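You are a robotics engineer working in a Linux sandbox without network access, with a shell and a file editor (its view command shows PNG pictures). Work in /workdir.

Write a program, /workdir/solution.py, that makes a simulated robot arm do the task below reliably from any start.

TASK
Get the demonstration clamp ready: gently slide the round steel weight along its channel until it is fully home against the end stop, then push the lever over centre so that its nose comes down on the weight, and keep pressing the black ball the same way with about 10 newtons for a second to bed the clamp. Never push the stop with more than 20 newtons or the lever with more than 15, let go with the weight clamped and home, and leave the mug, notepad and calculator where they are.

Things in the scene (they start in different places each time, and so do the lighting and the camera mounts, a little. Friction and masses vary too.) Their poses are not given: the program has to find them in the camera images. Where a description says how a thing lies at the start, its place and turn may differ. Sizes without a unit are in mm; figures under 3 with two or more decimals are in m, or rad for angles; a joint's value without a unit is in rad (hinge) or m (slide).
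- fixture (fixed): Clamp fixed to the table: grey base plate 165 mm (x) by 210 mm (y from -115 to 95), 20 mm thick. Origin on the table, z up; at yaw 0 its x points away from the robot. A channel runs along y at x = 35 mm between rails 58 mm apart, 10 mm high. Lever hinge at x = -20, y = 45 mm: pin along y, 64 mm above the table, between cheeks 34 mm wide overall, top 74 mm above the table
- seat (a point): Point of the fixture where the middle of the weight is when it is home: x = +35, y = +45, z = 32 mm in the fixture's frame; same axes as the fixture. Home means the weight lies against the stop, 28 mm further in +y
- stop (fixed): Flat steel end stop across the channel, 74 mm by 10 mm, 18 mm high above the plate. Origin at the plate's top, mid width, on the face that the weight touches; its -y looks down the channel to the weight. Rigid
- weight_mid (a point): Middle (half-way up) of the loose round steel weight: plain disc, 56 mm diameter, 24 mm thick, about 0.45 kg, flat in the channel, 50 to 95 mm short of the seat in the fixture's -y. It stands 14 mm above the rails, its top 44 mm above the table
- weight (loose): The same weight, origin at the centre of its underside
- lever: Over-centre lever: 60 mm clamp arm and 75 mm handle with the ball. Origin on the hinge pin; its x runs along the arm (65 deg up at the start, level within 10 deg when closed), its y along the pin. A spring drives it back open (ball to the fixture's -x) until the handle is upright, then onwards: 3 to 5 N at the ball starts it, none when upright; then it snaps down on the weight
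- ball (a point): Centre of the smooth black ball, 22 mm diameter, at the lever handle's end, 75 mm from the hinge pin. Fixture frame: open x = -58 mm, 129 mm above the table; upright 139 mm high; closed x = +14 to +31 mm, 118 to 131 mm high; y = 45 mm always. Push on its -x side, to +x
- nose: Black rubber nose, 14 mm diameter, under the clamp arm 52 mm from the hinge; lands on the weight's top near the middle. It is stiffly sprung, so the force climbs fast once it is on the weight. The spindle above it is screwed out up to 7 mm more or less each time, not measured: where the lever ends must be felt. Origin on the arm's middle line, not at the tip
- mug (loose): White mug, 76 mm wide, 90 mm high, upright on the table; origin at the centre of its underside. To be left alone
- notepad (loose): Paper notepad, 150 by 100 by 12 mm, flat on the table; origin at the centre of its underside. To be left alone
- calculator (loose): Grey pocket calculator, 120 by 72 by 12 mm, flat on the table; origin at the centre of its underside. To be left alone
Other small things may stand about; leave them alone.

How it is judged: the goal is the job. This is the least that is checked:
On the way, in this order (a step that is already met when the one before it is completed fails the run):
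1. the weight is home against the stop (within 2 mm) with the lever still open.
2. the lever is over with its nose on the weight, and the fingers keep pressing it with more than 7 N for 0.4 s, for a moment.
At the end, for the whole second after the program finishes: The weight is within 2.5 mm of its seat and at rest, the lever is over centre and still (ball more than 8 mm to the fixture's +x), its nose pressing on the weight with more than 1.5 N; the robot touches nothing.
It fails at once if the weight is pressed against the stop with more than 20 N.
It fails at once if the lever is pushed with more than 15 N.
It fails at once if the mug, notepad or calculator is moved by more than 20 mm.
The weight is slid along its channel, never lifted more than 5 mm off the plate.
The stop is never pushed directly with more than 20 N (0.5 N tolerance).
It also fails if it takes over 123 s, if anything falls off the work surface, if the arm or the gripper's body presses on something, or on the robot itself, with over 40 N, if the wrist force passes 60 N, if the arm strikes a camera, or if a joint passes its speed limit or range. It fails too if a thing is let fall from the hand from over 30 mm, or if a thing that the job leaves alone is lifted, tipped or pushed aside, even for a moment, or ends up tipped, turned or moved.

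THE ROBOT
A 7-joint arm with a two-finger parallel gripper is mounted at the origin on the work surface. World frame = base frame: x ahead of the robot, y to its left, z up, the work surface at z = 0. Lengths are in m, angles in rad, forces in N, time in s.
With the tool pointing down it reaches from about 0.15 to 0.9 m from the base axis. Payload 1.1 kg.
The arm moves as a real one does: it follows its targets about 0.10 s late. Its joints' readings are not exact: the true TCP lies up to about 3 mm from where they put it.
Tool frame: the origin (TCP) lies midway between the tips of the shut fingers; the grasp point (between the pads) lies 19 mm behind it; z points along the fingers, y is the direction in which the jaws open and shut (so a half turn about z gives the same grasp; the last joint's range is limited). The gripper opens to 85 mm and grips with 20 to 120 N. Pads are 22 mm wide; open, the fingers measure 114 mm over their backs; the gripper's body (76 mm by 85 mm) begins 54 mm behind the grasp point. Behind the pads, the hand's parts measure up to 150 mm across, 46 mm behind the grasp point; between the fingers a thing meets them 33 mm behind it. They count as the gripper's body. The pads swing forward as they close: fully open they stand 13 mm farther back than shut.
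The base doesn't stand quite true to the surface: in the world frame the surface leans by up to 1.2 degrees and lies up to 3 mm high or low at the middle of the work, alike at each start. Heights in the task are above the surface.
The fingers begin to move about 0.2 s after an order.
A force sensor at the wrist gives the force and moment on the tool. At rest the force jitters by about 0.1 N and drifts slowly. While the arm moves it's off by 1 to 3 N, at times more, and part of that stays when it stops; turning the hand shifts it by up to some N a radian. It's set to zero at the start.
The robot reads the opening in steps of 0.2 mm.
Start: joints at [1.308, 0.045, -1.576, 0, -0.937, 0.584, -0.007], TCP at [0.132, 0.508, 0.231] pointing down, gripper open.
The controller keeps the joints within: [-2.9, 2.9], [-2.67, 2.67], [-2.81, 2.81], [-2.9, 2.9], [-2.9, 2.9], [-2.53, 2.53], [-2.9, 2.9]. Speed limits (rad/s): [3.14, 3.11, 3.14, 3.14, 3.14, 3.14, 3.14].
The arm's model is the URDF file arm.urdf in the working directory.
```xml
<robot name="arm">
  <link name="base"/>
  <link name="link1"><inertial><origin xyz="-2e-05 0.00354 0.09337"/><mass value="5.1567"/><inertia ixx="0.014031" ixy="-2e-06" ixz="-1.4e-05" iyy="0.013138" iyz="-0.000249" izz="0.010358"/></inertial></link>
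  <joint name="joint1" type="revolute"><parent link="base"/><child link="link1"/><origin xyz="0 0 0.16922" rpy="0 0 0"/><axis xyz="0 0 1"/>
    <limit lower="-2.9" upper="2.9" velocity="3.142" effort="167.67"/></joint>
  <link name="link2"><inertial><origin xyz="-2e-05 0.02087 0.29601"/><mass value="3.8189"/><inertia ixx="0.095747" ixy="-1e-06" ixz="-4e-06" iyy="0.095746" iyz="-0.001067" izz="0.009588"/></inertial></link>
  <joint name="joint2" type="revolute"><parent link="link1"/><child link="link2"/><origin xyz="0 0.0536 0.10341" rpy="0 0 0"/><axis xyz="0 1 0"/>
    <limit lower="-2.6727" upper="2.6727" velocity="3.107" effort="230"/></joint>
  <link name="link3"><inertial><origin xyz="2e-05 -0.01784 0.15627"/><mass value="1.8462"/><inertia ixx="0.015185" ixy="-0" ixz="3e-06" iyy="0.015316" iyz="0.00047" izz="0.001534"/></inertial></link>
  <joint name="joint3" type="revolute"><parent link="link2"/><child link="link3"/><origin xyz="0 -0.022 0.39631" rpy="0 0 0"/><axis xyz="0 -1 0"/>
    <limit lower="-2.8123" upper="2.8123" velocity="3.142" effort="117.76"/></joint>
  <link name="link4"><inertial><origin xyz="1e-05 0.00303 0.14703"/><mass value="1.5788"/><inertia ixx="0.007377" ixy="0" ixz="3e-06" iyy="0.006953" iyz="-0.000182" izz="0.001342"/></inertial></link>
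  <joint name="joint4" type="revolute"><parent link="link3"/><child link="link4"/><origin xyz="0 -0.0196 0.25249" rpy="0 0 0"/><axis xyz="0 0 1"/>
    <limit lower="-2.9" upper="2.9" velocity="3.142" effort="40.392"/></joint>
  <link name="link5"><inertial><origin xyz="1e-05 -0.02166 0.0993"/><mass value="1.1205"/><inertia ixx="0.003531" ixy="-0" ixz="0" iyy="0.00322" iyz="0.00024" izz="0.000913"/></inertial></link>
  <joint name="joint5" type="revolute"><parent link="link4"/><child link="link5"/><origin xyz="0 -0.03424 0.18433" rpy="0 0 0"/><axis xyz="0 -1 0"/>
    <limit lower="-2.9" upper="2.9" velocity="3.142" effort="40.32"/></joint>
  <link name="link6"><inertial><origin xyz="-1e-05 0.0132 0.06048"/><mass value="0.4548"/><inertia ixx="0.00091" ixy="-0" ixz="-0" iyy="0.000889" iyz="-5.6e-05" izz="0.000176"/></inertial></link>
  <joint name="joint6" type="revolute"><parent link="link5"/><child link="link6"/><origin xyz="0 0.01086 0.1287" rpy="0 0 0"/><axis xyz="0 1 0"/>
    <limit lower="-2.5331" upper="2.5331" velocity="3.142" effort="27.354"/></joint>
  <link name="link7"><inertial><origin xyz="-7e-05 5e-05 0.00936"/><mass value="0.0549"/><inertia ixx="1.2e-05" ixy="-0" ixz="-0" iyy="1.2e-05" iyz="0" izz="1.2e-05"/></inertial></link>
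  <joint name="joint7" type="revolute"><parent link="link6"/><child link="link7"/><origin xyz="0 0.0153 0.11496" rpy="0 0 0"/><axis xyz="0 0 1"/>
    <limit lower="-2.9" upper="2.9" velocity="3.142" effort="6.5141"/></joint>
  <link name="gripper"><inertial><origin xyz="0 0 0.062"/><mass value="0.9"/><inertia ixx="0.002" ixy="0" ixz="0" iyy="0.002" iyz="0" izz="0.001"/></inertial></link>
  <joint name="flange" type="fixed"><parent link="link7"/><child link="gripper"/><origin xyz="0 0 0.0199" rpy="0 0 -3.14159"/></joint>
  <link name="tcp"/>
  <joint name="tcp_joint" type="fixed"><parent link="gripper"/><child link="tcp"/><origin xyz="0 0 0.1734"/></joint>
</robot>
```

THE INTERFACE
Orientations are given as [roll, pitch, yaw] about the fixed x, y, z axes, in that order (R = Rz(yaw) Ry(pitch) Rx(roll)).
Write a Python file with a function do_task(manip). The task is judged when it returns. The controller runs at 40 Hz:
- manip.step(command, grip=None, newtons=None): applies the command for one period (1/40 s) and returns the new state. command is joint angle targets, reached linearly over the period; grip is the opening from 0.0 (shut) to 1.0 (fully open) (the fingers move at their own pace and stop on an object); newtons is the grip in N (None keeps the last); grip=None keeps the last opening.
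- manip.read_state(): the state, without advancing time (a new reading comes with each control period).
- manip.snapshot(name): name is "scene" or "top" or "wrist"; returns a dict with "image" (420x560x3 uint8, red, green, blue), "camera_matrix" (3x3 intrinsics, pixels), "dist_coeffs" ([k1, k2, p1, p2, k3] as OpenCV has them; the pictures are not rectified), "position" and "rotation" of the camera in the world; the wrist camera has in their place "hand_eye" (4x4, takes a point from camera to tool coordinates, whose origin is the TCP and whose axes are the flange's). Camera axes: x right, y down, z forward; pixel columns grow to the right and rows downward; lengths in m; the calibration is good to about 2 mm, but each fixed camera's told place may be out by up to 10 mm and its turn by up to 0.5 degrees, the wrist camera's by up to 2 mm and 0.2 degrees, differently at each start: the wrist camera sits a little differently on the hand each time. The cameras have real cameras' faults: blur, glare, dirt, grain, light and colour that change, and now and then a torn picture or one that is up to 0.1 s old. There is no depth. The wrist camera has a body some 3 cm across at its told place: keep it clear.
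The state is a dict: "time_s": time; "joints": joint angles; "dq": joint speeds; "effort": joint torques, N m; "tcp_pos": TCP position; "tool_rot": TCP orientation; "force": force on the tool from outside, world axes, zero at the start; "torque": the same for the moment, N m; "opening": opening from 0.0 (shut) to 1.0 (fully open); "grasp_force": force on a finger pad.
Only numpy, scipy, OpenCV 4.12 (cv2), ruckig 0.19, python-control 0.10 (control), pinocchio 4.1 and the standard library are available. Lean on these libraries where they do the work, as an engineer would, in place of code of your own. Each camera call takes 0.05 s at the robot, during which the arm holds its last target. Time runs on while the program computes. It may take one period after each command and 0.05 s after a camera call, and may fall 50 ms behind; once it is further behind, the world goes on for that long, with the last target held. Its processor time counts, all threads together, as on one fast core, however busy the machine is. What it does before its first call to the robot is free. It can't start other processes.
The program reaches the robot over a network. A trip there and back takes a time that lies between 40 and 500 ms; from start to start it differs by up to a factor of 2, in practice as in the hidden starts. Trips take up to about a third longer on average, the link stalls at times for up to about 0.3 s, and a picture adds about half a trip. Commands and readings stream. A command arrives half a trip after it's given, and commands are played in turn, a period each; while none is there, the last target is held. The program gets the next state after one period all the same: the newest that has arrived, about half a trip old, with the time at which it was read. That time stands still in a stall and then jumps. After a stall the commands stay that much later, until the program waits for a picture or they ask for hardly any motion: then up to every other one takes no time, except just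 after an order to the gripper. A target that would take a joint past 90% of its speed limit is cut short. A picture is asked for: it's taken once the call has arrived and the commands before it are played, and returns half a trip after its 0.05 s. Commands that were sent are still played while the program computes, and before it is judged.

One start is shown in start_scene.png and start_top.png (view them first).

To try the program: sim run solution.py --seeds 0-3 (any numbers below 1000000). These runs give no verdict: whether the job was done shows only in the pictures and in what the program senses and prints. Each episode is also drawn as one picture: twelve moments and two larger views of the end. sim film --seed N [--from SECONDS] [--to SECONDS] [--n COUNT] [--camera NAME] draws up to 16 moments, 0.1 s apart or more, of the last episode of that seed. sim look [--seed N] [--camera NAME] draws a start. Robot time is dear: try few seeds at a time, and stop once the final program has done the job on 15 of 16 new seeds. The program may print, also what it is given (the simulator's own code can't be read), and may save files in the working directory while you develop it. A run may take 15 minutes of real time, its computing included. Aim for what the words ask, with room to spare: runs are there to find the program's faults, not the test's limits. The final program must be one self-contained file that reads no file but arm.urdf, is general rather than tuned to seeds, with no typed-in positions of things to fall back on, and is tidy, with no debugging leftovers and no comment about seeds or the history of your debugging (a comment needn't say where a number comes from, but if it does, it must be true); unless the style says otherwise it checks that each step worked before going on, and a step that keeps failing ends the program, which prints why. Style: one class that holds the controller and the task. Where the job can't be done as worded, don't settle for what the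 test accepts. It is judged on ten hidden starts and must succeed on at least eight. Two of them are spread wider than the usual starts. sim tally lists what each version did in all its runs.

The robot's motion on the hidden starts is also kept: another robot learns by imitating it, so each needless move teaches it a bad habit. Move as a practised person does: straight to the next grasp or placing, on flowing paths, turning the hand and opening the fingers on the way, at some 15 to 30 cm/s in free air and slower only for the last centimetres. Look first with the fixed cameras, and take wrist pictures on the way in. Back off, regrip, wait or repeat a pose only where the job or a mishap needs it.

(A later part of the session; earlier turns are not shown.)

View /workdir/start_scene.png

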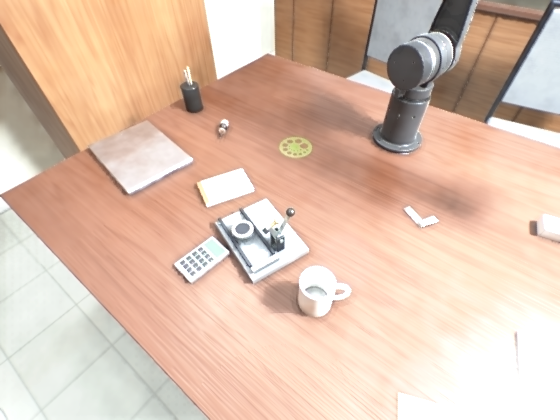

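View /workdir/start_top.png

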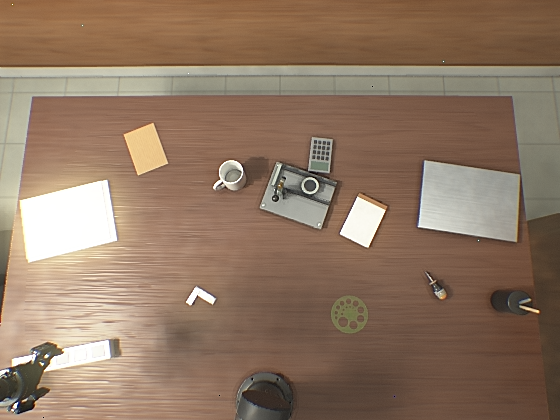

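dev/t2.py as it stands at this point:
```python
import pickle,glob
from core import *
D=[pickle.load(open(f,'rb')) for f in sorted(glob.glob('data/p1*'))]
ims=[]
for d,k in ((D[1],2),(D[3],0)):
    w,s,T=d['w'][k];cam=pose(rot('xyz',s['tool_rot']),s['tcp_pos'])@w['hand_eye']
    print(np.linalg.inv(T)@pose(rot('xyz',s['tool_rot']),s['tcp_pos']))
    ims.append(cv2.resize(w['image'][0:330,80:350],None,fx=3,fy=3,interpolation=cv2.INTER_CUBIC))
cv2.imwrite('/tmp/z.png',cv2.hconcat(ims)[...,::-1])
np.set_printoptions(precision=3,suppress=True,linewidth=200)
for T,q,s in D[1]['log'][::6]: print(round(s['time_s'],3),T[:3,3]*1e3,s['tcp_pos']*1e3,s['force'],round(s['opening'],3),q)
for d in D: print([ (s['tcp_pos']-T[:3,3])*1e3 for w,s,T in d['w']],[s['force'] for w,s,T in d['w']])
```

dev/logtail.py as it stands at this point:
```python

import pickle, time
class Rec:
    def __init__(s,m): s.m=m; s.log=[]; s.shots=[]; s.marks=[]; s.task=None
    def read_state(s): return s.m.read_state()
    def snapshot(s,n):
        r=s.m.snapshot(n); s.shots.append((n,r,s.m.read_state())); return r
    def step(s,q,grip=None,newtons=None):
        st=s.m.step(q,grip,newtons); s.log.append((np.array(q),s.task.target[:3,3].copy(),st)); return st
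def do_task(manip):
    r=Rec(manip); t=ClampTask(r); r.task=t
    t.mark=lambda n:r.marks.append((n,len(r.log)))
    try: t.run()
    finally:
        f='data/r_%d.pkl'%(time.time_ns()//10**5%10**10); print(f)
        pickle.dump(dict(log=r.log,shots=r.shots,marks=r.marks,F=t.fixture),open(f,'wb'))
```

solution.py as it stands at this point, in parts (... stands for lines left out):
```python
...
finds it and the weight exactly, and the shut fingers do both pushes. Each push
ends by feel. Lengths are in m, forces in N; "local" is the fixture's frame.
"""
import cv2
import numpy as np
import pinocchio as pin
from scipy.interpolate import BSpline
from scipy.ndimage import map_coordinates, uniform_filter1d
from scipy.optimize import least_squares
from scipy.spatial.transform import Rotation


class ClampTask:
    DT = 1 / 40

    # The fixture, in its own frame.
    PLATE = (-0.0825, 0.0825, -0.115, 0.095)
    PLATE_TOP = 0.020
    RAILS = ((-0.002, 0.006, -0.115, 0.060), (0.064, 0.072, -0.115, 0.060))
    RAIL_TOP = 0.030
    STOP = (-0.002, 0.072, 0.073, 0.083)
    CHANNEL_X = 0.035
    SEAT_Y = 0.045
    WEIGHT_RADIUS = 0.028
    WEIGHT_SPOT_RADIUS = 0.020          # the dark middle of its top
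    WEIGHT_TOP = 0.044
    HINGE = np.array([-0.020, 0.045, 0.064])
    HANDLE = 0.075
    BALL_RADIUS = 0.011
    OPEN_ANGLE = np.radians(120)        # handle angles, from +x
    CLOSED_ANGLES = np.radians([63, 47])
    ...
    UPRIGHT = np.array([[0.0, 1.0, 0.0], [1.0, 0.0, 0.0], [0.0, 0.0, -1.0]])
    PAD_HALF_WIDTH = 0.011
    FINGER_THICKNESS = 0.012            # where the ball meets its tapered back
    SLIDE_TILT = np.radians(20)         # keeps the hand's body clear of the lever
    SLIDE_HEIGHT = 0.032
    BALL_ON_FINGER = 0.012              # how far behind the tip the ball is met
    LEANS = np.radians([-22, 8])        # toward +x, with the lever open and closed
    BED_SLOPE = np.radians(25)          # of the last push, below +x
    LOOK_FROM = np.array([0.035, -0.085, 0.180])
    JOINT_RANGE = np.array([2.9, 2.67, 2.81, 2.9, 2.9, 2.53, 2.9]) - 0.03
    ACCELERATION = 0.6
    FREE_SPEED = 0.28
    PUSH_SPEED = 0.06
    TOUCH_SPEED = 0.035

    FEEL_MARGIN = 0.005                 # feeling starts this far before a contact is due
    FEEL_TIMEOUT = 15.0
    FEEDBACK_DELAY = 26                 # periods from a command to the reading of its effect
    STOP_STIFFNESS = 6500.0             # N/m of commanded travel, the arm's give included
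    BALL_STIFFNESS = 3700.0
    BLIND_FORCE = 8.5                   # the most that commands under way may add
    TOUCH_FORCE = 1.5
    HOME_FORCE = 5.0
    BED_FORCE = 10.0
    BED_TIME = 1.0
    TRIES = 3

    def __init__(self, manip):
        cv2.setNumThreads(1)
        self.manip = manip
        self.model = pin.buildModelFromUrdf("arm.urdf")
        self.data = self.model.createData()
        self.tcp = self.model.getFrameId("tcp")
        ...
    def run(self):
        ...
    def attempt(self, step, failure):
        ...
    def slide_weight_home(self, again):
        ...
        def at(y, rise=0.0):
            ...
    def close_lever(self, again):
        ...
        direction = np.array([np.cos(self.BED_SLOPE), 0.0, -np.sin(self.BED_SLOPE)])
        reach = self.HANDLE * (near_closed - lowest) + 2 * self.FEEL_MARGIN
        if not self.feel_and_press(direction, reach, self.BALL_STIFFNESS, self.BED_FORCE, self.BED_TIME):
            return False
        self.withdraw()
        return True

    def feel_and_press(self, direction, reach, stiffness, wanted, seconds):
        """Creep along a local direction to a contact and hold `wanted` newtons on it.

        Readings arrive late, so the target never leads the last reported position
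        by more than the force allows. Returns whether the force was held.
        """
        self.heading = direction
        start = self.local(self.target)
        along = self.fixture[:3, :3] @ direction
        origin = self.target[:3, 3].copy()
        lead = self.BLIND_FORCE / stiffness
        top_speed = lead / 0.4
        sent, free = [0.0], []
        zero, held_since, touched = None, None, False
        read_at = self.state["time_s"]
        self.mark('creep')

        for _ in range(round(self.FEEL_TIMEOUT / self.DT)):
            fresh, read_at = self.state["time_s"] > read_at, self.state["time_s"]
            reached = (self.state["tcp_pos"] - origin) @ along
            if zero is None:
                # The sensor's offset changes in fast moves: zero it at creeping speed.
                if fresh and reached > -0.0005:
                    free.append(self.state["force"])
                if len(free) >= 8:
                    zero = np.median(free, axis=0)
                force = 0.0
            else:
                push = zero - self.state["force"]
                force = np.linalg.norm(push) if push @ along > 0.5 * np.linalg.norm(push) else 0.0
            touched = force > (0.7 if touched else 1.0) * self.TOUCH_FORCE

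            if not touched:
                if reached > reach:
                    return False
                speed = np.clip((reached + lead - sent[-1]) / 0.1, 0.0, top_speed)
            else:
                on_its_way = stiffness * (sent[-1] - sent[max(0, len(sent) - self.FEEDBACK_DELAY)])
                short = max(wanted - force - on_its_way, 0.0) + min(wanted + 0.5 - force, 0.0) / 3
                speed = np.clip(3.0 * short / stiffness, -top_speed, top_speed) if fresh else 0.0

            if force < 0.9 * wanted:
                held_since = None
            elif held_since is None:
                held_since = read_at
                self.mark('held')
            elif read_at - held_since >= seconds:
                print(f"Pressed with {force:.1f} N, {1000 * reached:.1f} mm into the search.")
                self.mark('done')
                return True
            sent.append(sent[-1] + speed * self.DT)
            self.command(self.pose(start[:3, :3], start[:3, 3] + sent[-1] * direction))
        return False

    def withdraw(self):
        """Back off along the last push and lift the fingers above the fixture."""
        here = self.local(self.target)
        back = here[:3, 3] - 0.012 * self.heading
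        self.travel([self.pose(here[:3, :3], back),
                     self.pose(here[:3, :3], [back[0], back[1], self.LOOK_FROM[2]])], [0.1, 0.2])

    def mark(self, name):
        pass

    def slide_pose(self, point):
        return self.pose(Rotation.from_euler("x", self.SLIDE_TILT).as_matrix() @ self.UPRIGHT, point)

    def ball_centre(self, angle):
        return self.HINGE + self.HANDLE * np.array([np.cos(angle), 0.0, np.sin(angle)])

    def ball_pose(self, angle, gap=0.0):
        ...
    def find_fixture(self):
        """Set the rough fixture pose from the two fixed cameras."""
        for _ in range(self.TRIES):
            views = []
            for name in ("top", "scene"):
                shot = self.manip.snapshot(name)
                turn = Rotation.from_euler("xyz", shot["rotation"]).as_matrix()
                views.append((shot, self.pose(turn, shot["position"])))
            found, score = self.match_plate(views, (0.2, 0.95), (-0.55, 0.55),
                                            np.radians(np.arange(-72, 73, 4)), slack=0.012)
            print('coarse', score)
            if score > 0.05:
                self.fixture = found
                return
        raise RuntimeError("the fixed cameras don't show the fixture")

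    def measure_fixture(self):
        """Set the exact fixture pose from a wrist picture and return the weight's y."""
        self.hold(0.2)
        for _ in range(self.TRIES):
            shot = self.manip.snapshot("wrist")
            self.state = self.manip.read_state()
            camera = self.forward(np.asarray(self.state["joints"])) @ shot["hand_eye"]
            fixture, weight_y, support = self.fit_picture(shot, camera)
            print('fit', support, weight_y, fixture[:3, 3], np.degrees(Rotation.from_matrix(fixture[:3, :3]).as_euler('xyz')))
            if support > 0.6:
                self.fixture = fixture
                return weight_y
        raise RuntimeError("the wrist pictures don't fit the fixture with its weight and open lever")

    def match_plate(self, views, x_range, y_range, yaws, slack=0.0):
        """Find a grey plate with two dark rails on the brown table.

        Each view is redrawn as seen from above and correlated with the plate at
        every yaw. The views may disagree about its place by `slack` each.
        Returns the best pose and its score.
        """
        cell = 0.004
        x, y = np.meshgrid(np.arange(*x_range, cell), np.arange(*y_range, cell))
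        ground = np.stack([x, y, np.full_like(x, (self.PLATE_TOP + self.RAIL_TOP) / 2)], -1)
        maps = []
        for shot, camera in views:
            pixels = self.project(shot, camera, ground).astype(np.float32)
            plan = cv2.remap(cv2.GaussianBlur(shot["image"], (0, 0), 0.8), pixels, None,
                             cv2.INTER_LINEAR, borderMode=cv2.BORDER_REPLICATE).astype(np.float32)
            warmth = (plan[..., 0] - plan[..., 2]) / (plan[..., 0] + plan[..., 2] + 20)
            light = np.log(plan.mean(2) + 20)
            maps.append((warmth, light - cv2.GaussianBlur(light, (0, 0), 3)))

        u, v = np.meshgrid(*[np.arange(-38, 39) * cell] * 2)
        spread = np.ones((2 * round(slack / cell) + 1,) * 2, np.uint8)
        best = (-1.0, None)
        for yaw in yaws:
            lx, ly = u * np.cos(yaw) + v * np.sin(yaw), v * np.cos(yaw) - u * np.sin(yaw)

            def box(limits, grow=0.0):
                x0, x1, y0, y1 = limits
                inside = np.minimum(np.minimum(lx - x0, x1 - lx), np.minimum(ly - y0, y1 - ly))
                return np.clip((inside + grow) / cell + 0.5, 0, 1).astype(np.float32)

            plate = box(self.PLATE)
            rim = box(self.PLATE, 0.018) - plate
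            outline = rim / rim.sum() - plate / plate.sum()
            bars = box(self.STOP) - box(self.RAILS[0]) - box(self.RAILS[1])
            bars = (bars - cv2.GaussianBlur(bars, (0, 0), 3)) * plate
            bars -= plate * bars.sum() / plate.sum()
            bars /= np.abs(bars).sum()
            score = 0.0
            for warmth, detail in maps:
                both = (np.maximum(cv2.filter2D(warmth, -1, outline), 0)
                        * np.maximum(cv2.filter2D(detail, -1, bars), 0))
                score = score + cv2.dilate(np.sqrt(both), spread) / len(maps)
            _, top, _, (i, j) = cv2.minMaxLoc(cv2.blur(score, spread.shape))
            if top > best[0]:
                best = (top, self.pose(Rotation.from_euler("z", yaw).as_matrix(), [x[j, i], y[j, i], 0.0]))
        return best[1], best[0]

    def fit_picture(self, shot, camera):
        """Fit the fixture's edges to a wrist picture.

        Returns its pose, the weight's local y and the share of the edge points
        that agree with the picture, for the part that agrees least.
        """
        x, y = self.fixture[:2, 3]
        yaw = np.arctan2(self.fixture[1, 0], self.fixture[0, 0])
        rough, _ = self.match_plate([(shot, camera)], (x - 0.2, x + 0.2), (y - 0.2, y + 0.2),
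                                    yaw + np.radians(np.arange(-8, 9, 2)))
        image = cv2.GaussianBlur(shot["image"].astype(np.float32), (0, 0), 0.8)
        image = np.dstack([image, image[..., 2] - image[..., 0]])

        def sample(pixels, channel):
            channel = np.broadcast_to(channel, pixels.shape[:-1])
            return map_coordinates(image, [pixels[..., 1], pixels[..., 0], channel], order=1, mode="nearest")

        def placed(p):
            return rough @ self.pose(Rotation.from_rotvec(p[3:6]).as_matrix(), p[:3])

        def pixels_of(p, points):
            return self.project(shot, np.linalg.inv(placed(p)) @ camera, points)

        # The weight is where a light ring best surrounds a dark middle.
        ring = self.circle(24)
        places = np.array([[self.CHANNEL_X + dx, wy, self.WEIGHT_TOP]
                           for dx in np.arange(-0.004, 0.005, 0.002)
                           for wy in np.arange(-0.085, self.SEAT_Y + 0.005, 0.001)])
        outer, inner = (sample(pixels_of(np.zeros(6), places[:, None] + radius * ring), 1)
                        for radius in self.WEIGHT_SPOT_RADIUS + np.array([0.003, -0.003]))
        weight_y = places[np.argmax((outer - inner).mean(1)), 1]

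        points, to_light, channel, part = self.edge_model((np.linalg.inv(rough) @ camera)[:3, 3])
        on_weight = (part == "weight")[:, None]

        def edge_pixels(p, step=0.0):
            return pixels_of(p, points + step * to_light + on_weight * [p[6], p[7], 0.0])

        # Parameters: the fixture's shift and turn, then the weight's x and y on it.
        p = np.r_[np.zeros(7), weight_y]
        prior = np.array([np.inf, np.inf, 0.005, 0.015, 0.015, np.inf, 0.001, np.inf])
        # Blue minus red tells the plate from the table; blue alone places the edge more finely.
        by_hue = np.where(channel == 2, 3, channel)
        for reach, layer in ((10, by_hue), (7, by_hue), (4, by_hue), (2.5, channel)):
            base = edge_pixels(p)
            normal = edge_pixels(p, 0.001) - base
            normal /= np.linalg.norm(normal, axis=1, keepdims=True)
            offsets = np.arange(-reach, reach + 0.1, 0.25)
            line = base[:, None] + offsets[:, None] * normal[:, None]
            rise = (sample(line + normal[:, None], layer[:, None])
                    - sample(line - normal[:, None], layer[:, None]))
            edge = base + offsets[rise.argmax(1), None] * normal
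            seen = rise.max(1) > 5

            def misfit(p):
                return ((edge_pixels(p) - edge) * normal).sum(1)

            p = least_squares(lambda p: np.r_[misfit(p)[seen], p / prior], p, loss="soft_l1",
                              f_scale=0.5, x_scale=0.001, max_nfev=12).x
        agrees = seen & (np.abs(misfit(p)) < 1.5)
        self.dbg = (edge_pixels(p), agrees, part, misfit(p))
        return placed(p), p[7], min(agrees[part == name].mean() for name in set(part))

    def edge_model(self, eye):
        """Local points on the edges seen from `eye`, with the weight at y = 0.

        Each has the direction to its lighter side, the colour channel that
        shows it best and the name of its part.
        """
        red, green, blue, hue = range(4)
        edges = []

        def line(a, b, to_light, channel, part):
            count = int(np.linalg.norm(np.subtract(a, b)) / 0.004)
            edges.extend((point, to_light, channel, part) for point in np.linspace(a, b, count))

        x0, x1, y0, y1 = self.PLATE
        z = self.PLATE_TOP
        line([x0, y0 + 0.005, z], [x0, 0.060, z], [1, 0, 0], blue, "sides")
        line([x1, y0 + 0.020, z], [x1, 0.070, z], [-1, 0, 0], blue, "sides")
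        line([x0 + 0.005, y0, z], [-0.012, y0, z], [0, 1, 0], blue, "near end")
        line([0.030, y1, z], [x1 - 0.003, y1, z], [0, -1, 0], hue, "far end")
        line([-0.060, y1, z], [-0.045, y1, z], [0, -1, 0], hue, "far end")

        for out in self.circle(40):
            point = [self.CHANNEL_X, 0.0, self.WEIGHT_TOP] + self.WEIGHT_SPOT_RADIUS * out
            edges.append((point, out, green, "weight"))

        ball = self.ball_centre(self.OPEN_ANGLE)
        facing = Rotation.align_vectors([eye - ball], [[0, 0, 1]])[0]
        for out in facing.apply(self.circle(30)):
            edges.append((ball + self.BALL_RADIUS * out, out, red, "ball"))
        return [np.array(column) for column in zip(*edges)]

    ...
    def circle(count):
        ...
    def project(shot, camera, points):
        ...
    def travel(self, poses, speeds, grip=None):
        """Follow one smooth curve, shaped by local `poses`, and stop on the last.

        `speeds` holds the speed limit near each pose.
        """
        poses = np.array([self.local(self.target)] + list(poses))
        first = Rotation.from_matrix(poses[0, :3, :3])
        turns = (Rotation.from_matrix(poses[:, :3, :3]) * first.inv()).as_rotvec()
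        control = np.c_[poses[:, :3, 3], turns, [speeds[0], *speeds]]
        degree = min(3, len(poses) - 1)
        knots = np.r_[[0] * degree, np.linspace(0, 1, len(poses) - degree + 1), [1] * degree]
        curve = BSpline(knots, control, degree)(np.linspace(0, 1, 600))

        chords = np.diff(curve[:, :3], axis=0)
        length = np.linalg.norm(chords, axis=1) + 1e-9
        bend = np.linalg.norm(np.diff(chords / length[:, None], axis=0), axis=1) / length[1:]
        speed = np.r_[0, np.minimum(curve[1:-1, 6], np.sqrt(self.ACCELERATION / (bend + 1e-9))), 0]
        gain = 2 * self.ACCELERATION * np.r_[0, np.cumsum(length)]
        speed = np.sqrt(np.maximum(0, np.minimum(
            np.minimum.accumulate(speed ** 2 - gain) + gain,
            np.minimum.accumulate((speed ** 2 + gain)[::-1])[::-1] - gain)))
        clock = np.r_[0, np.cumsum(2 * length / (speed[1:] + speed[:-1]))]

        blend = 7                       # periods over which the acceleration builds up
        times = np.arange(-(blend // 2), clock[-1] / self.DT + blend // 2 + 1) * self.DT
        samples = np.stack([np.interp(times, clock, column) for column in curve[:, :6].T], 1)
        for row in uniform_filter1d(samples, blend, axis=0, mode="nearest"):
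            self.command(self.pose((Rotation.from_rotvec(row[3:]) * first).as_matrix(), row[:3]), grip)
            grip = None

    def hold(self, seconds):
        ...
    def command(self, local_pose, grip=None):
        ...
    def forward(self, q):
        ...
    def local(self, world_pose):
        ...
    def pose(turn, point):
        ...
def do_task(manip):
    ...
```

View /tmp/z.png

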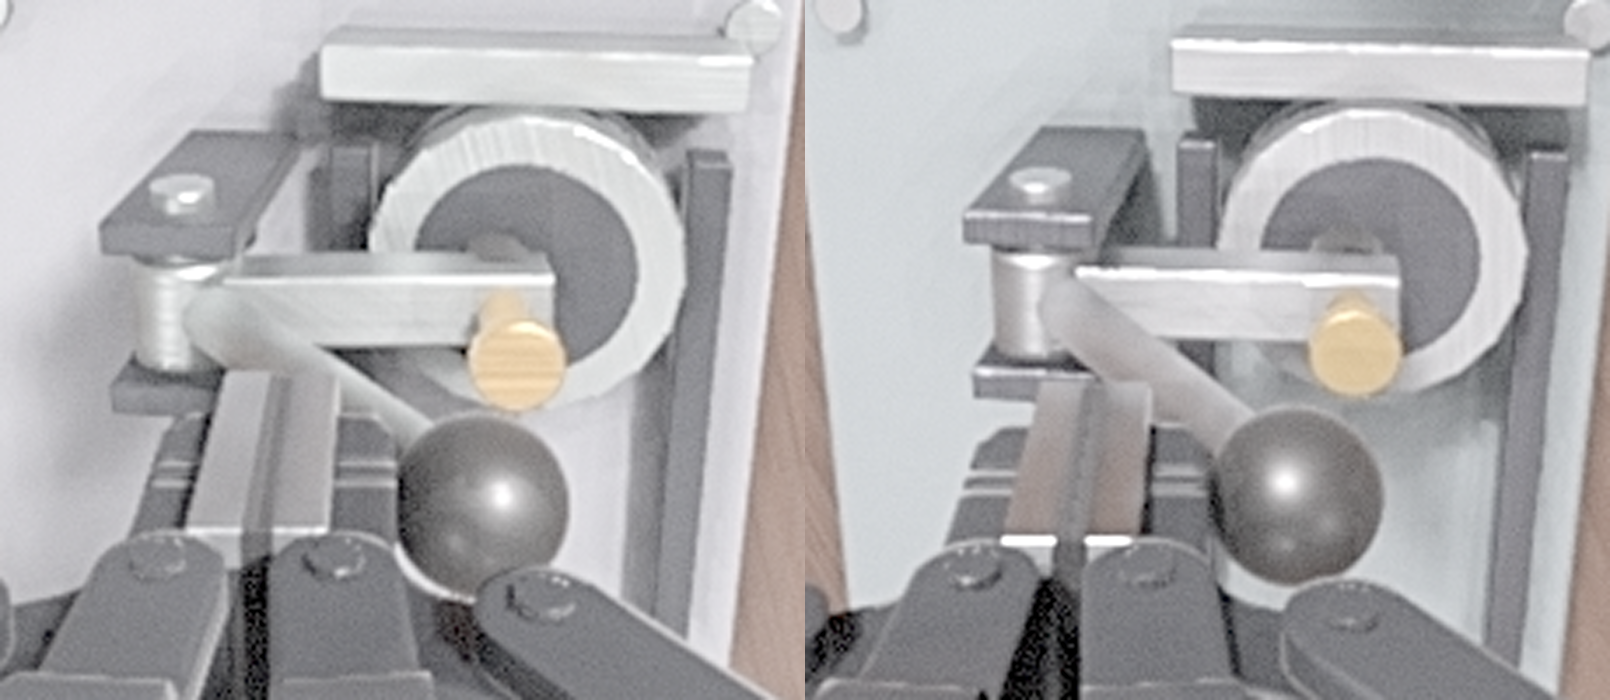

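```bash
cd /workdir; python - <<'E'
s=open('solution.py').read()
a=s.index('    def feel_and_press('); b=s.index('    def withdraw(')
s=s[:a]+'''    def feel_and_press(self, direction, reach, stiffness, wanted, seconds):
        """Creep along a local direction to a contact and press on it with `wanted` newtons.

        Readings arrive late, so until the contact the target stays within a short
        lead of the reported position, and after it the travel still under way is
        counted as force. Returns whether the force was held for `seconds`.
        """
        self.heading = direction
        start = self.local(self.target)
        origin, along = self.target[:3, 3], self.fixture[:3, :3] @ direction
        lead = self.BLIND_FORCE / stiffness
        top_speed = lead / 0.5
        sent, readings, free = [0.0], [], []
        force, held_since, read_at = 0.0, None, self.state["time_s"]

        for _ in range(round(self.FEEL_TIMEOUT / self.DT)):
            fresh, read_at = self.state["time_s"] > read_at, self.state["time_s"]
            reached = (self.state["tcp_pos"] - origin) @ along
            if reached > reach:
                return False
            # Fast moves shift the sensor's zero, so it is taken anew during the creep.
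            if fresh and (readings or reached > -0.0005):
                readings.append(-self.state["force"] @ along)
                if len(free) >= 8:
                    force = np.mean(readings[-3:]) - np.median(free)
                if force < self.TOUCH_FORCE / 2:
                    free.append(readings[-1])

            if force < self.TOUCH_FORCE:
                speed = np.clip((max(reached, 0.0) + lead - sent[-1]) / 0.1, 0.0, top_speed)
            elif fresh:
                under_way = stiffness * (sent[-1] - sent[-self.FEEDBACK_DELAY:][0])
                too_little, too_much = max(wanted - force - under_way, 0.0), max(force - wanted - 1.0, 0.0)
                speed = np.clip((4.0 * too_little - too_much) / stiffness, -top_speed, top_speed)
            else:
                speed = 0.0

            if force < (0.9 if held_since is None else 0.85) * wanted:
                held_since = None
            elif held_since is None:
                held_since = read_at
            elif read_at - held_since >= seconds:
                print(f"Pressed with {force:.1f} N, {1000 * reached:.1f} mm into the search.")
                return True
            sent.append(sent[-1] + speed * self.DT)
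            self.command(self.pose(start[:3, :3], start[:3, 3] + sent[-1] * direction))
        return False

'''+s[b:]
s=s.replace('''    def mark(self, name):
        pass

''','')
s=s.replace("BALL_STIFFNESS = 3700.0","BALL_STIFFNESS = 3000.0").replace("TOUCH_FORCE = 1.5","TOUCH_FORCE = 2.0").replace("HOME_FORCE = 5.0","HOME_FORCE = 7.0                    # well above the weight's friction")
s=s.replace("    BED_TIME = 1.0\n","    BED_TIME = 1.0\n    COLLISION_FORCE = 20.0\n")
import re
s=re.sub(r"\n *print\('(coarse|fit)'.*","",s)
s=re.sub(r"\n *self.dbg = .*","",s)
s=s.replace('''        for row in uniform_filter1d(samples, blend, axis=0, mode="nearest"):
            self.command(self.pose((Rotation.from_rotvec(row[3:]) * first).as_matrix(), row[:3]), grip)
            grip = None
''','''        path = [self.pose((Rotation.from_rotvec(row[3:]) * first).as_matrix(), row[:3])
                for row in uniform_filter1d(samples, blend, axis=0, mode="nearest")]
        for index, pose in enumerate(path):
            self.command(pose, grip if index == 0 else None)
            if np.linalg.norm(self.state["force"]) > self.COLLISION_FORCE:
                for earlier in path[:index][::-1][:self.FEEDBACK_DELAY]:
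                    self.command(earlier)
                raise RuntimeError("the hand ran into something")
''')
s=s.replace('''            if support > 0.6:
''','''            level = fixture[2, 2] > np.cos(np.radians(3)) and abs(fixture[2, 3]) < 0.015
            if level and support > 0.5:
''')
s=s.replace('''        # Blue minus red tells the plate from the table; blue alone places the edge more finely.
        by_hue = np.where(channel == 2, 3, channel)''','''        # Hue tells the plate from the table; blue places the same edge more finely.
        by_hue = np.where(channel == self.BLUE, self.HUE, channel)''')
s=s.replace("        red, green, blue, hue = range(4)\n","")
for c in ('blue','hue','green','red'):
    s=re.sub(r', %s, "'%c,', self.%s, "'%c.upper(),s)
s=s.replace("places[:, None] + radius * ring), 1)","places[:, None] + radius * ring), self.GREEN)")
s=s.replace("    DT = 1 / 40\n","    DT = 1 / 40\n    RED, GREEN, BLUE, HUE = range(4)    # picture layers; hue is blue minus red\n")
open('solution.py','w').write(s)
E
cat > dev/t5.py <<'E'
import pickle,glob,sys
sys.path.insert(0,'.')
from solution import *
np.set_printoptions(precision=1,suppress=True,linewidth=200)
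rng=np.random.default_rng(0)
class M:
    def read_state(s): return {'joints':np.zeros(7)}
def spoil(sh):
    im=sh['image'].astype('f4');im=cv2.GaussianBlur(im,(0,0),rng.uniform(.3,1.6))
    im=im*rng.uniform(.5,1.5)*rng.uniform(.88,1.12,3)
    y,x=np.mgrid[:420,:560];c=rng.uniform([150,50],[400,300]);im+=(rng.uniform(0,110)*np.exp(-((x-c[0])**2+(y-c[1])**2)/2/rng.uniform(25,80)**2))[...,None]
    im+=rng.normal(0,rng.uniform(0,9),im.shape)
    return {**sh,'image':im.clip(0,255).astype('u1')}
c=ClampTask(M());Y=np.radians(np.arange(-72,73,4))
for f in sorted(glob.glob('data/p[01]*')):
    d=pickle.load(open(f,'rb'));V=lambda g:[(g(d[n]),c.pose(Rotation.from_euler('xyz',d[n]['rotation']).as_matrix(),d[n]['position'])) for n in('top','scene')]
    F0,s0=c.match_plate(V(lambda x:x),(.2,.95),(-.55,.55),Y,.012);o=[]
    for i in range(4):
        F,s=c.match_plate(V(spoil),(.2,.95),(-.55,.55),Y,.012);o.append((round(np.abs(F-F0)[:2,3].max()*1e3),round(s,2)))
    print(round(s0,2),o)
    if 'w' in d:
        w,s,T=d['w'][1];cam=c.forward(s['joints'])@w['hand_eye'];c.fixture=F0;G0,w0,_=c.fit_picture(w,cam);E=[]
        for i in range(25):
            c.fixture=F0@c.pose(Rotation.from_euler('z',rng.uniform(-.07,.07)).as_matrix(),[*rng.uniform(-.02,.02,2),0])
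            G,wy,sup=c.fit_picture(spoil(w),cam);D=np.linalg.inv(G0)@G
            E.append([*((D@[.035,.017,.035,1])[:3]-[.035,.017,.035])*1e3,(wy-w0)*1e3,sup*10])
        E=np.array(E);ok=E[:,4]>5;print('   wrist ok',ok.sum(),'max err',abs(E[ok,:4]).max(0),'rejected',E[~ok].tolist() and E[~ok])
E
OMP_NUM_THREADS=1 python dev/t5.py
```

```text
0.15 [(4, 0.09), (0, 0.11), (4, 0.1), (4, 0.1)]
0.17 [(0, 0.16), (0, 0.15), (0, 0.14), (0, 0.14)]
0.11 [(4, 0.08), (0, 0.08), (4, 0.08), (0, 0.09)]
0.12 [(4, 0.07), (4, 0.1), (4, 0.1), (4, 0.11)]
0.18 [(0, 0.15), (0, 0.13), (4, 0.1), (0, 0.15)]
0.15 [(4, 0.12), (0, 0.11), (4, 0.08), (4, 0.11)]
0.17 [(0, 0.15), (4, 0.12), (0, 0.12), (0, 0.14)]
0.17 [(4, 0.13), (4, 0.15), (4, 0.13), (0, 0.16)]
0.16 [(4, 0.12), (0, 0.14), (4, 0.12), (0, 0.14)]
   wrist ok 18 max err [0.7 2.7 3.  2.5] rejected [[  0.2   0.1   0.3  -0.1   0. ]
 [ -0.6  -9.    2.4   7.4   0. ]
 [  0.7 -12.8  -0.7  12.5   0. ]
 [  0.3  -0.8   2.4   0.8   4.7]
 [  0.5  -1.6   3.2   1.4   4. ]
 [ -0.2  -0.1  -0.8  -0.    0. ]
 [ -0.2  -9.5  -5.6   9.2   0. ]]
0.19 [(0, 0.12), (0, 0.14), (0, 0.14), (0, 0.15)]
   wrist ok 22 max err [0.8 0.5 1.5 0.4] rejected [[  1.1  -0.6   2.7 -30.    3.2]
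 [ -2.2   1.8  -3.9  -1.8   3.3]
 [ -0.1  -0.1  -0.1   0.    4.7]]
0.14 [(4, 0.09), (4, 0.08), (4, 0.12), (4, 0.11)]
   wrist ok 18 max err [0.4 1.  2.1 1.5] rejected [[-0.2 -2.3 -0.2  1.5  0. ]
 [ 2.  -0.4  5.4 -0.2  2. ]
 [ 1.3  6.8 -1.9 -8.2  2.7]
 [ 1.2  5.2 -2.3 -6.2  2.7]
 [ 0.6 -1.5  1.6  1.   0. ]
 [ 5.2  3.4 -0.1 -4.3  2.7]
 [ 1.5  3.3 -5.4 -2.5  1.2]]
0.13 [(4, 0.05), (0, 0.11), (0, 0.09), (0, 0.09)]
   wrist ok 19 max err [1.7 1.8 3.7 1.6] rejected [[-0.   0.2 -0.1 -0.2  0.7]
 [-0.   0.2  0.  -0.3  3.3]
 [ 0.   0.  -0.  -0.1  2. ]
 [ 0.   0.6  0.6 -0.6  4.7]
 [ 0.1 -0.2  0.2 -0.   3.3]
 [ 0.   0.1  0.3 -0.1  1.3]]
0.14 [(0, 0.11), (0, 0.1), (0, 0.13), (4, 0.09)]
   wrist ok 24 max err [0.9 1.7 1.7 1.5] rejected [[ 0.   0.3 -0.1 -0.2  3.3]]
0.15 [(4, 0.1), (4, 0.13), (4, 0.08), (4, 0.12)]
   wrist ok 23 max err [0.3 0.4 0.8 0.5] rejected [[-0.1 -0.  -0.9  0.   0. ]
 [ 0.3 -4.   3.6  3.4  0. ]]
```

```bash
cd /workdir; cat > dev/t6.py <<'E'
import re
src=open('solution.py').read().replace("        return placed(p), p[7],","        self.dbg=(rough,edge_pixels(p),agrees,part)\n        return placed(p), p[7],")
exec(src)
t=open('dev/t5.py').read();exec(t[:t.index('for f in sorted')].replace('from solution import *',''))
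ims=[];n=0;errs=[]
for f in sorted(glob.glob('data/p1*')):
    d=pickle.load(open(f,'rb'));w,s,T=d['w'][1];cam=c.forward(s['joints'])@w['hand_eye'];c.fixture=F0=d['F'];G0,w0,_=c.fit_picture(w,cam)
    for i in range(30):
        c.fixture=G0@c.pose(Rotation.from_euler('z',rng.uniform(-.07,.07)).as_matrix(),[*rng.uniform(-.02,.02,2),0]);sp=spoil(w)
        G,wy,sup=c.fit_picture(sp,cam);D=np.linalg.inv(G0)@G;r,px,ag,part=c.dbg
        e=np.r_[((D@[.035,.017,.035,1])[:3]-[.035,.017,.035])*1e3,(wy-w0)*1e3]
        if sup>.5: errs.append(e)
        if sup<=.5 or abs(e).max()>2.5:
            n+=sup<=.5;print(round(sup,2),e,(np.linalg.inv(G0)@r)[:2,3]*1e3,{str(k):round(float(ag[part==k].mean()),1) for k in sorted(set(part))})
            im=sp['image'].copy()
            for p,a in zip(px,ag): cv2.circle(im,tuple(p.round().astype(int)),0,(0,255,0) if a else (255,0,0),-1)
            ims.append(im[20:300,70:350])
print(n,'of 180',abs(np.array(errs)).max(0))
ims=(ims+[ims[0]*0]*24)[:24]
cv2.imwrite('/tmp/z.png',cv2.vconcat([cv2.hconcat(ims[i:i+6]) for i in range(0,24,6)])[...,::-1])
E
OMP_NUM_THREADS=1 python dev/t6.py
```

View /tmp/z.png

```text
0.33 [ 0.5 -1.3  2.7  1.2] [-2.5  2.6] {'ball': 0.8, 'far end': 0.3, 'near end': 1.0, 'sides': 0.9, 'weight': 1.0}
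0.0 [ 1.3 -8.6  2.   8.2] [ -1.5 -10.6] {'ball': 0.3, 'far end': 0.0, 'near end': 0.0, 'sides': 0.9, 'weight': 1.0}
0.47 [ 0.2  0.1  0.5 -0.1] [-3.3  5.4] {'ball': 0.8, 'far end': 0.5, 'near end': 1.0, 'sides': 1.0, 'weight': 1.0}
0.38 [ 0.6 -2.7  3.6  2.4] [-2.5 -0.8] {'ball': 0.9, 'far end': 0.9, 'near end': 0.4, 'sides': 0.9, 'weight': 1.0}
0.2 [ 0.1  0.2  0.6 -0.3] [-0.9  4.4] {'ball': 0.7, 'far end': 0.2, 'near end': 1.0, 'sides': 1.0, 'weight': 1.0}
0.47 [ 0.5  0.6  2.1 -0.4] [-3.2  6. ] {'ball': 0.9, 'far end': 0.5, 'near end': 1.0, 'sides': 1.0, 'weight': 1.0}
0.4 [ 0.2  0.2  0.7 -0.2] [-0.7  5.6] {'ball': 0.9, 'far end': 0.4, 'near end': 1.0, 'sides': 1.0, 'weight': 1.0}
0.47 [ 0.4 -0.6  2.7  0.5] [-2.2  2.8] {'ball': 0.8, 'far end': 0.5, 'near end': 1.0, 'sides': 0.9, 'weight': 1.0}
0.4 [ 0.2  0.1  0.1 -0.1] [-0.7  6.4] {'ball': 0.8, 'far end': 0.4, 'near end': 1.0, 'sides': 1.0, 'weight': 1.0}
0.08 [ 0.8 -0.5  2.4  0.6] [-0.3  7.8] {'ball': 0.9, 'far end': 0.9, 'near end': 1.0, 'sides': 1.0, 'weight': 0.1}
0.15 [ 0.3 -0.4  1.3  0.5] [-0.5  8.6] {'ball': 1.0, 'far end': 0.9, 'near end': 1.0, 'sides': 1.0, 'weight': 0.1}
0.06 [ 1.7  8.1 -6.1 -8.1] [1.7 8.6] {'ball': 0.3, 'far end': 0.4, 'near end': 0.1, 'sides': 1.0, 'weight': 1.0}
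0.2 [ 3.5  5.3  2.2 -7.3] [0.9 7.7] {'ball': 0.3, 'far end': 0.2, 'near end': 0.9, 'sides': 0.7, 'weight': 1.0}
0.0 [ 1.1 -2.2  3.4  1.3] [2. 7.] {'ball': 0.8, 'far end': 0.0, 'near end': 0.1, 'sides': 0.5, 'weight': 1.0}
0.52 [ 2.3 -0.6  6.  -0.1] [1.6 6.6] {'ball': 0.8, 'far end': 0.6, 'near end': 0.9, 'sides': 0.5, 'weight': 1.0}
0.4 [ 1.8  6.3  0.3 -8.2] [2.4 9.5] {'ball': 0.4, 'far end': 0.4, 'near end': 0.8, 'sides': 0.9, 'weight': 1.0}
0.07 [ 4.2  4.4  4.  -5.7] [2.9 8.7] {'ball': 0.2, 'far end': 0.1, 'near end': 0.9, 'sides': 0.7, 'weight': 1.0}
0.0 [ 0.6 -1.3  1.6  0.9] [0.1 6.9] {'ball': 1.0, 'far end': 0.7, 'near end': 0.0, 'sides': 0.5, 'weight': 1.0}
0.19 [ 3.6 -2.6  5.9  1.5] [2.8 7.8] {'ball': 0.3, 'far end': 0.9, 'near end': 0.2, 'sides': 0.5, 'weight': 1.0}
0.32 [ 0.7 -0.3  2.8 -1.1] [ 2.  10.3] {'ball': 0.8, 'far end': 0.9, 'near end': 0.9, 'sides': 1.0, 'weight': 0.3}
0.33 [-0.   0.6  0.3 -0.7] [2.8 9.2] {'ball': 0.7, 'far end': 0.3, 'near end': 0.9, 'sides': 1.0, 'weight': 1.0}
0.33 [-0.1 -0.2 -0.5  0.1] [0.4 5.7] {'ball': 1.0, 'far end': 0.3, 'near end': 0.9, 'sides': 1.0, 'weight': 1.0}
0.33 [ 0.  -0.4 -0.4  0.2] [1.7 9.8] {'ball': 1.0, 'far end': 0.3, 'near end': 0.9, 'sides': 1.0, 'weight': 1.0}
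0.06 [-3.3  3.8 -7.6 -3. ] [ 1.6 10.4] {'ball': 1.0, 'far end': 0.9, 'near end': 0.1, 'sides': 0.5, 'weight': 1.0}
0.33 [ 0.  -0.4 -0.2  0.3] [-0.6  7.1] {'ball': 1.0, 'far end': 0.3, 'near end': 0.9, 'sides': 1.0, 'weight': 1.0}
0.27 [-0.1 -0.5 -0.7  0. ] [0.2 7.7] {'ball': 1.0, 'far end': 0.3, 'near end': 0.9, 'sides': 1.0, 'weight': 0.8}
0.4 [ 0.1 -0.3  0.5  0. ] [-0.4  6.3] {'ball': 0.8, 'far end': 0.4, 'near end': 0.9, 'sides': 1.0, 'weight': 0.9}
0.4 [-0.1  0.3  0.1 -0.4] [-1.2  9. ] {'ball': 1.0, 'far end': 0.4, 'near end': 1.0, 'sides': 1.0, 'weight': 1.0}
0.0 [-0.1 -2.2 -0.1  1.8] [-1.3  6.7] {'ball': 1.0, 'far end': 0.8, 'near end': 0.0, 'sides': 1.0, 'weight': 1.0}
0.47 [ 0.1  0.1  0.1 -0.1] [0.9 8.7] {'ball': 1.0, 'far end': 0.5, 'near end': 1.0, 'sides': 1.0, 'weight': 1.0}
0.27 [-0.1 -1.1 -0.3  1. ] [0.7 8.6] {'ball': 1.0, 'far end': 0.3, 'near end': 1.0, 'sides': 1.0, 'weight': 1.0}
0.22 [ 0.7 -0.3  1.8 -0. ] [-1.2  7.6] {'ball': 1.0, 'far end': 0.9, 'near end': 1.0, 'sides': 1.0, 'weight': 0.2}
0.0 [-0.3  0.5 -1.9 -0.5] [-3.7  6. ] {'ball': 0.8, 'far end': 0.7, 'near end': 0.0, 'sides': 0.5, 'weight': 1.0}
0.51 [ 0.3 -1.4  3.3  1. ] [-1.8  6. ] {'ball': 0.7, 'far end': 0.5, 'near end': 0.9, 'sides': 0.5, 'weight': 1.0}
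32 of 180 [2.3 1.4 6.  1. ]
```

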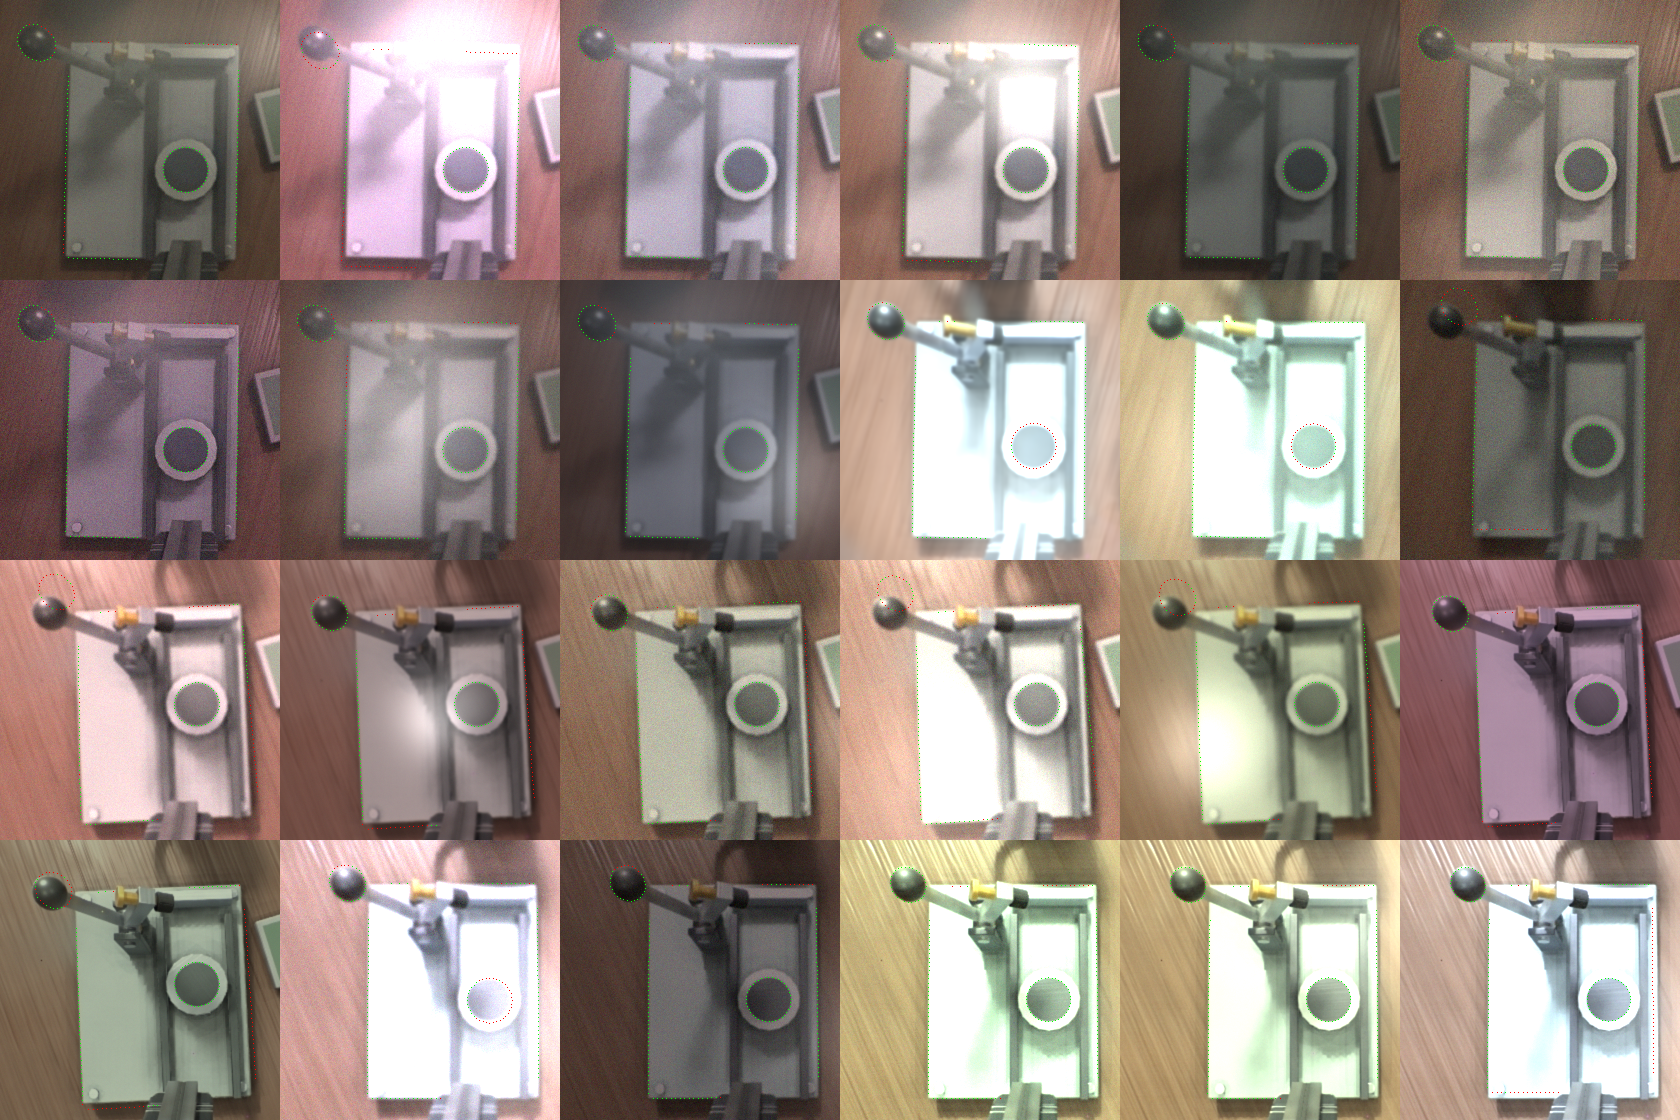

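```bash
cd /workdir; python - <<'E'
s=open('solution.py').read()
a=s.index('    def fit_picture('); b=s.index('    def edge_model(')
s=s[:a]+'''    def fit_picture(self, shot, camera):
        """Fit the fixture's edges to a wrist picture.

        Returns its pose, the weight's local y and the share of the edge points
        that agree with the picture, for the part that agrees least.
        """
        image = cv2.GaussianBlur(shot["image"].astype(np.float32), (0, 0), 0.8)
        points, to_light, channel, part = self.edge_model(self.local(camera)[:3, 3])
        on_weight = part == "weight"

        # p holds the fixture's shift and turn, then the weight's x and y on it.
        def placed(p):
            return self.fixture @ self.pose(Rotation.from_rotvec(p[3:6]).as_matrix(), p[:3])

        def pixels(p, step=0.0):
            moved = points + step * to_light + on_weight[:, None] * [p[6], p[7], 0.0]
            return self.project(shot, np.linalg.inv(placed(p)) @ camera, moved)

        def normals(p):
            across = pixels(p, 0.001) - pixels(p)
            return across / np.linalg.norm(across, axis=1, keepdims=True)

        def rise(at, normal, layer, order):
            """How much lighter the picture gets across the pixels `at`."""
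            layer = np.broadcast_to(layer, at.shape[:-1])
            light, dark = (map_coordinates(image, [side[..., 1], side[..., 0], layer], order=order, mode="nearest")
                           for side in (at + normal, at - normal))
            return light - dark

        def search(p, used, shifts):
            """The best of `shifts`, a grid in x and y of the `used` points, and its score."""
            slide = np.eye(8)[:2] * 0.01
            slope = np.stack([(pixels(p + d) - pixels(p - d))[used] / 0.02 for d in slide])
            at = pixels(p)[used] + np.tensordot(shifts, slope, 1)
            score = np.tanh(rise(at, 2 * normals(p)[used], channel[used], 0) / 30).mean(1)
            return score.max(), shifts[score.argmax()]

        def grid(xs, ys):
            return np.stack(np.meshgrid(xs, ys), -1).reshape(-1, 2)

        around = grid(*[np.arange(-0.028, 0.029, 0.002)] * 2)
        every_other = ~on_weight & (np.arange(len(part)) % 2 == 0)
        tried = [(*search(np.r_[np.zeros(5), yaw, 0, 0], every_other, around), yaw)
                 for yaw in np.radians(np.arange(-7.5, 8, 1.5))]
        _, shift, yaw = max(tried, key=lambda entry: entry[0])
        p = np.r_[shift, 0, 0, 0, yaw, 0, 0]
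        _, p[6:] = search(p, on_weight, grid(np.arange(-0.002, 0.003, 0.002), np.arange(-0.085, 0.05, 0.001)))

        prior = np.array([np.inf, np.inf, 0.005, 0.015, 0.015, np.inf, 0.001, np.inf])
        for reach in (6.0, 4.0, 3.0):
            base, normal = pixels(p), normals(p)
            offsets = np.arange(-reach, reach + 0.1, 0.25)
            steps = rise(base[:, None] + offsets[:, None] * normal[:, None], normal[:, None], channel[:, None], 1)
            peaks = np.where(steps >= maximum_filter1d(steps, 5, axis=1), steps, 0.0)
            peaks = (peaks * np.cos(np.pi / 2 * offsets / reach))[:, 1:-1]
            edge = base + offsets[1 + peaks.argmax(1), None] * normal
            seen = peaks.max(1) > 3

            def misfit(p):
                return ((pixels(p) - edge) * normal).sum(1)

            p = least_squares(lambda p: np.r_[misfit(p)[seen], p / prior], p, loss="cauchy",
                              f_scale=reach / 4, x_scale=0.001, max_nfev=12).x
        agrees = seen & (np.abs(misfit(p)) < 1.5)
        return placed(p), p[7], min(agrees[part == name].mean() for name in set(part))

'''+s[b:]
s=s.replace("import map_coordinates, uniform","import map_coordinates, maximum_filter1d, uniform")
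s=s.replace("    RED, GREEN, BLUE, HUE = range(4)    # picture layers; hue is blue minus red\n","")
s=s.replace("        edges = []\n","        red, green, blue = range(3)\n        edges = []\n")
for a,b in (('self.HUE','blue'),('self.BLUE','blue'),('self.GREEN','green'),('self.RED','red'),('"near end"','"ends"'),('"far end"','"ends"')): s=s.replace(a,b)
open('solution.py','w').write(s)
E
sed -i 's/(rough,edge_pixels(p)/(self.fixture,pixels(p)/; s/c.fixture=F0=d\[.F.\];G0,w0,_=c.fit_picture(w,cam)/&;import time;t=time.process_time();c.fit_picture(w,cam);print(G0[:3,3]*1e3,w0*1e3,_,time.process_time()-t)/' dev/t6.py; OMP_NUM_THREADS=1 python dev/t6.py
```

```text
[621.3  46.8   1.2] -30.847180887420443 1.0 0.090054894
[543.4 125.6   1.5] -29.086349199061164 0.967741935483871 0.08626359899999958
0.45 [ 0.7 -0.6  2.4  2.6] [8.5 9.5] {'ball': 0.7, 'ends': 1.0, 'sides': 1.0, 'weight': 0.5}
0.45 [ 0.4 -0.5  1.4 -1.7] [11.7 -7.2] {'ball': 1.0, 'ends': 1.0, 'sides': 1.0, 'weight': 0.5}
[ 637.5 -111.6   -3.7] -7.451076748512326 0.9666666666666667 0.05638873500000052
[628.8  78.1  -1.2] -22.501864050687267 0.967741935483871 0.08213145499999897
0.45 [ 0.7 -0.5  2.7 -2.2] [ -0.9 -12.9] {'ball': 0.7, 'ends': 0.7, 'sides': 1.0, 'weight': 0.5}
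[542.2  81.6   1.9] -6.171139314792485 1.0 0.09239569599999875
0.48 [ 0.6 -0.7  1.5  2.4] [-9.  6.] {'ball': 0.9, 'ends': 1.0, 'sides': 1.0, 'weight': 0.5}
[634.2 128.5   2. ] -11.660313729298702 0.8333333333333334 0.09471439900000078
4 of 180 [1.1 0.6 2.2 1.2]
```

```bash
cd /workdir; python - <<'E'
s=open('solution.py').read()
s=s.replace('''self.match_plate(views, (0.2, 0.95), (-0.55, 0.55),
                                            np.radians(np.arange(-72, 73, 4)), slack=0.012)''','self.match_plate(views)')
s=s.replace("def match_plate(self, views, x_range, y_range, yaws, slack=0.0):","def match_plate(self, views):")
s=s.replace('''        every yaw. The views may disagree about its place by `slack` each.
        Returns the best pose and its score.''','''        every yaw that the arm can work at. Returns the best pose and its score.''')
s=s.replace("np.arange(*x_range, cell), np.arange(*y_range, cell)","np.arange(0.2, 0.95, cell), np.arange(-0.55, 0.55, cell)")
s=s.replace("spread = np.ones((2 * round(slack / cell) + 1,) * 2, np.uint8)","spread = np.ones((7, 7), np.uint8)      # each camera may be out by three cells")
s=s.replace("for yaw in yaws:","for yaw in np.radians(np.arange(-72, 73, 4)):")
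s=s.replace("score > 0.05","score > 0.04").replace("support > 0.5","support > 0.4")
open('solution.py','w').write(s)
E
cat > dev/t7.py <<'E'
t=open('dev/t5.py').read();exec(t[:t.index('for f in sorted')])
for f in sorted(glob.glob('data/p1*')):
    d=pickle.load(open(f,'rb'));w,s,T=d['w'][1];cam=c.forward(s['joints'])@w['hand_eye'];c.fixture=d['F'];G0,w0,_=c.fit_picture(w,cam);o=[]
    for i in range(12):
        a=rng.uniform(0,6.3);c.fixture=G0@c.pose(np.eye(3),[.055*np.cos(a),.055*np.sin(a),0]);G,wy,sup=c.fit_picture(spoil(w) if i%2 else w,cam)
        o.append((round(np.linalg.norm((G-G0)[:3,3])*1e3),round(float(sup),2)))
    print(o)
E
OMP_NUM_THREADS=1 python dev/t7.py
python - <<'E'
s=open('/workdir/dev/logtail.py').read()
s=s.replace("    t.mark=lambda n:r.marks.append((n,len(r.log)))\n","""    fp=t.feel_and_press
    def wrapped(*a,**k):
        r.marks.append(('creep',len(r.log))); ok=fp(*a,**k); r.marks.append(('done',len(r.log))); return ok
    t.feel_and_press=wrapped
    ff=t.fit_picture
    def fit(*a):
        o=ff(*a); print('fit',o[0][:3,3].round(4),round(o[1],4),round(o[2],2)); return o
    t.fit_picture=fit
""")
open('/workdir/dev/logtail.py','w').write(s)
E
```

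```text
[(43, 0.2), (27, 0.0), (81, 0.0), (36, 0.1), (36, 0.13), (37, 0.23), (15, 0.1), (84, 0.33), (83, 0.27), (84, 0.0), (36, 0.13), (0, 0.93)]
[(73, 0.3), (25, 0.0), (71, 0.13), (74, 0.4), (41, 0.03), (24, 0.0), (71, 0.2), (29, 0.0), (41, 0.0), (29, 0.17), (27, 0.13), (59, 0.27)]
[(87, 0.03), (61, 0.37), (81, 0.19), (86, 0.16), (82, 0.23), (80, 0.13), (34, 0.13), (45, 0.27), (40, 0.03), (24, 0.13), (27, 0.23), (30, 0.13)]
[(81, 0.26), (82, 0.17), (26, 0.13), (52, 0.16), (63, 0.23), (26, 0.16), (81, 0.26), (85, 0.13), (25, 0.32), (29, 0.23), (63, 0.23), (26, 0.39)]
[(85, 0.36), (35, 0.2), (21, 0.07), (29, 0.23), (64, 0.3), (70, 0.26), (78, 0.23), (35, 0.4), (30, 0.16), (70, 0.3), (62, 0.29), (33, 0.48)]
[(23, 0.19), (43, 0.35), (24, 0.07), (84, 0.4), (31, 0.19), (26, 0.45), (24, 0.33), (22, 0.16), (24, 0.07), (23, 0.26), (42, 0.17), (22, 0.17)]
```

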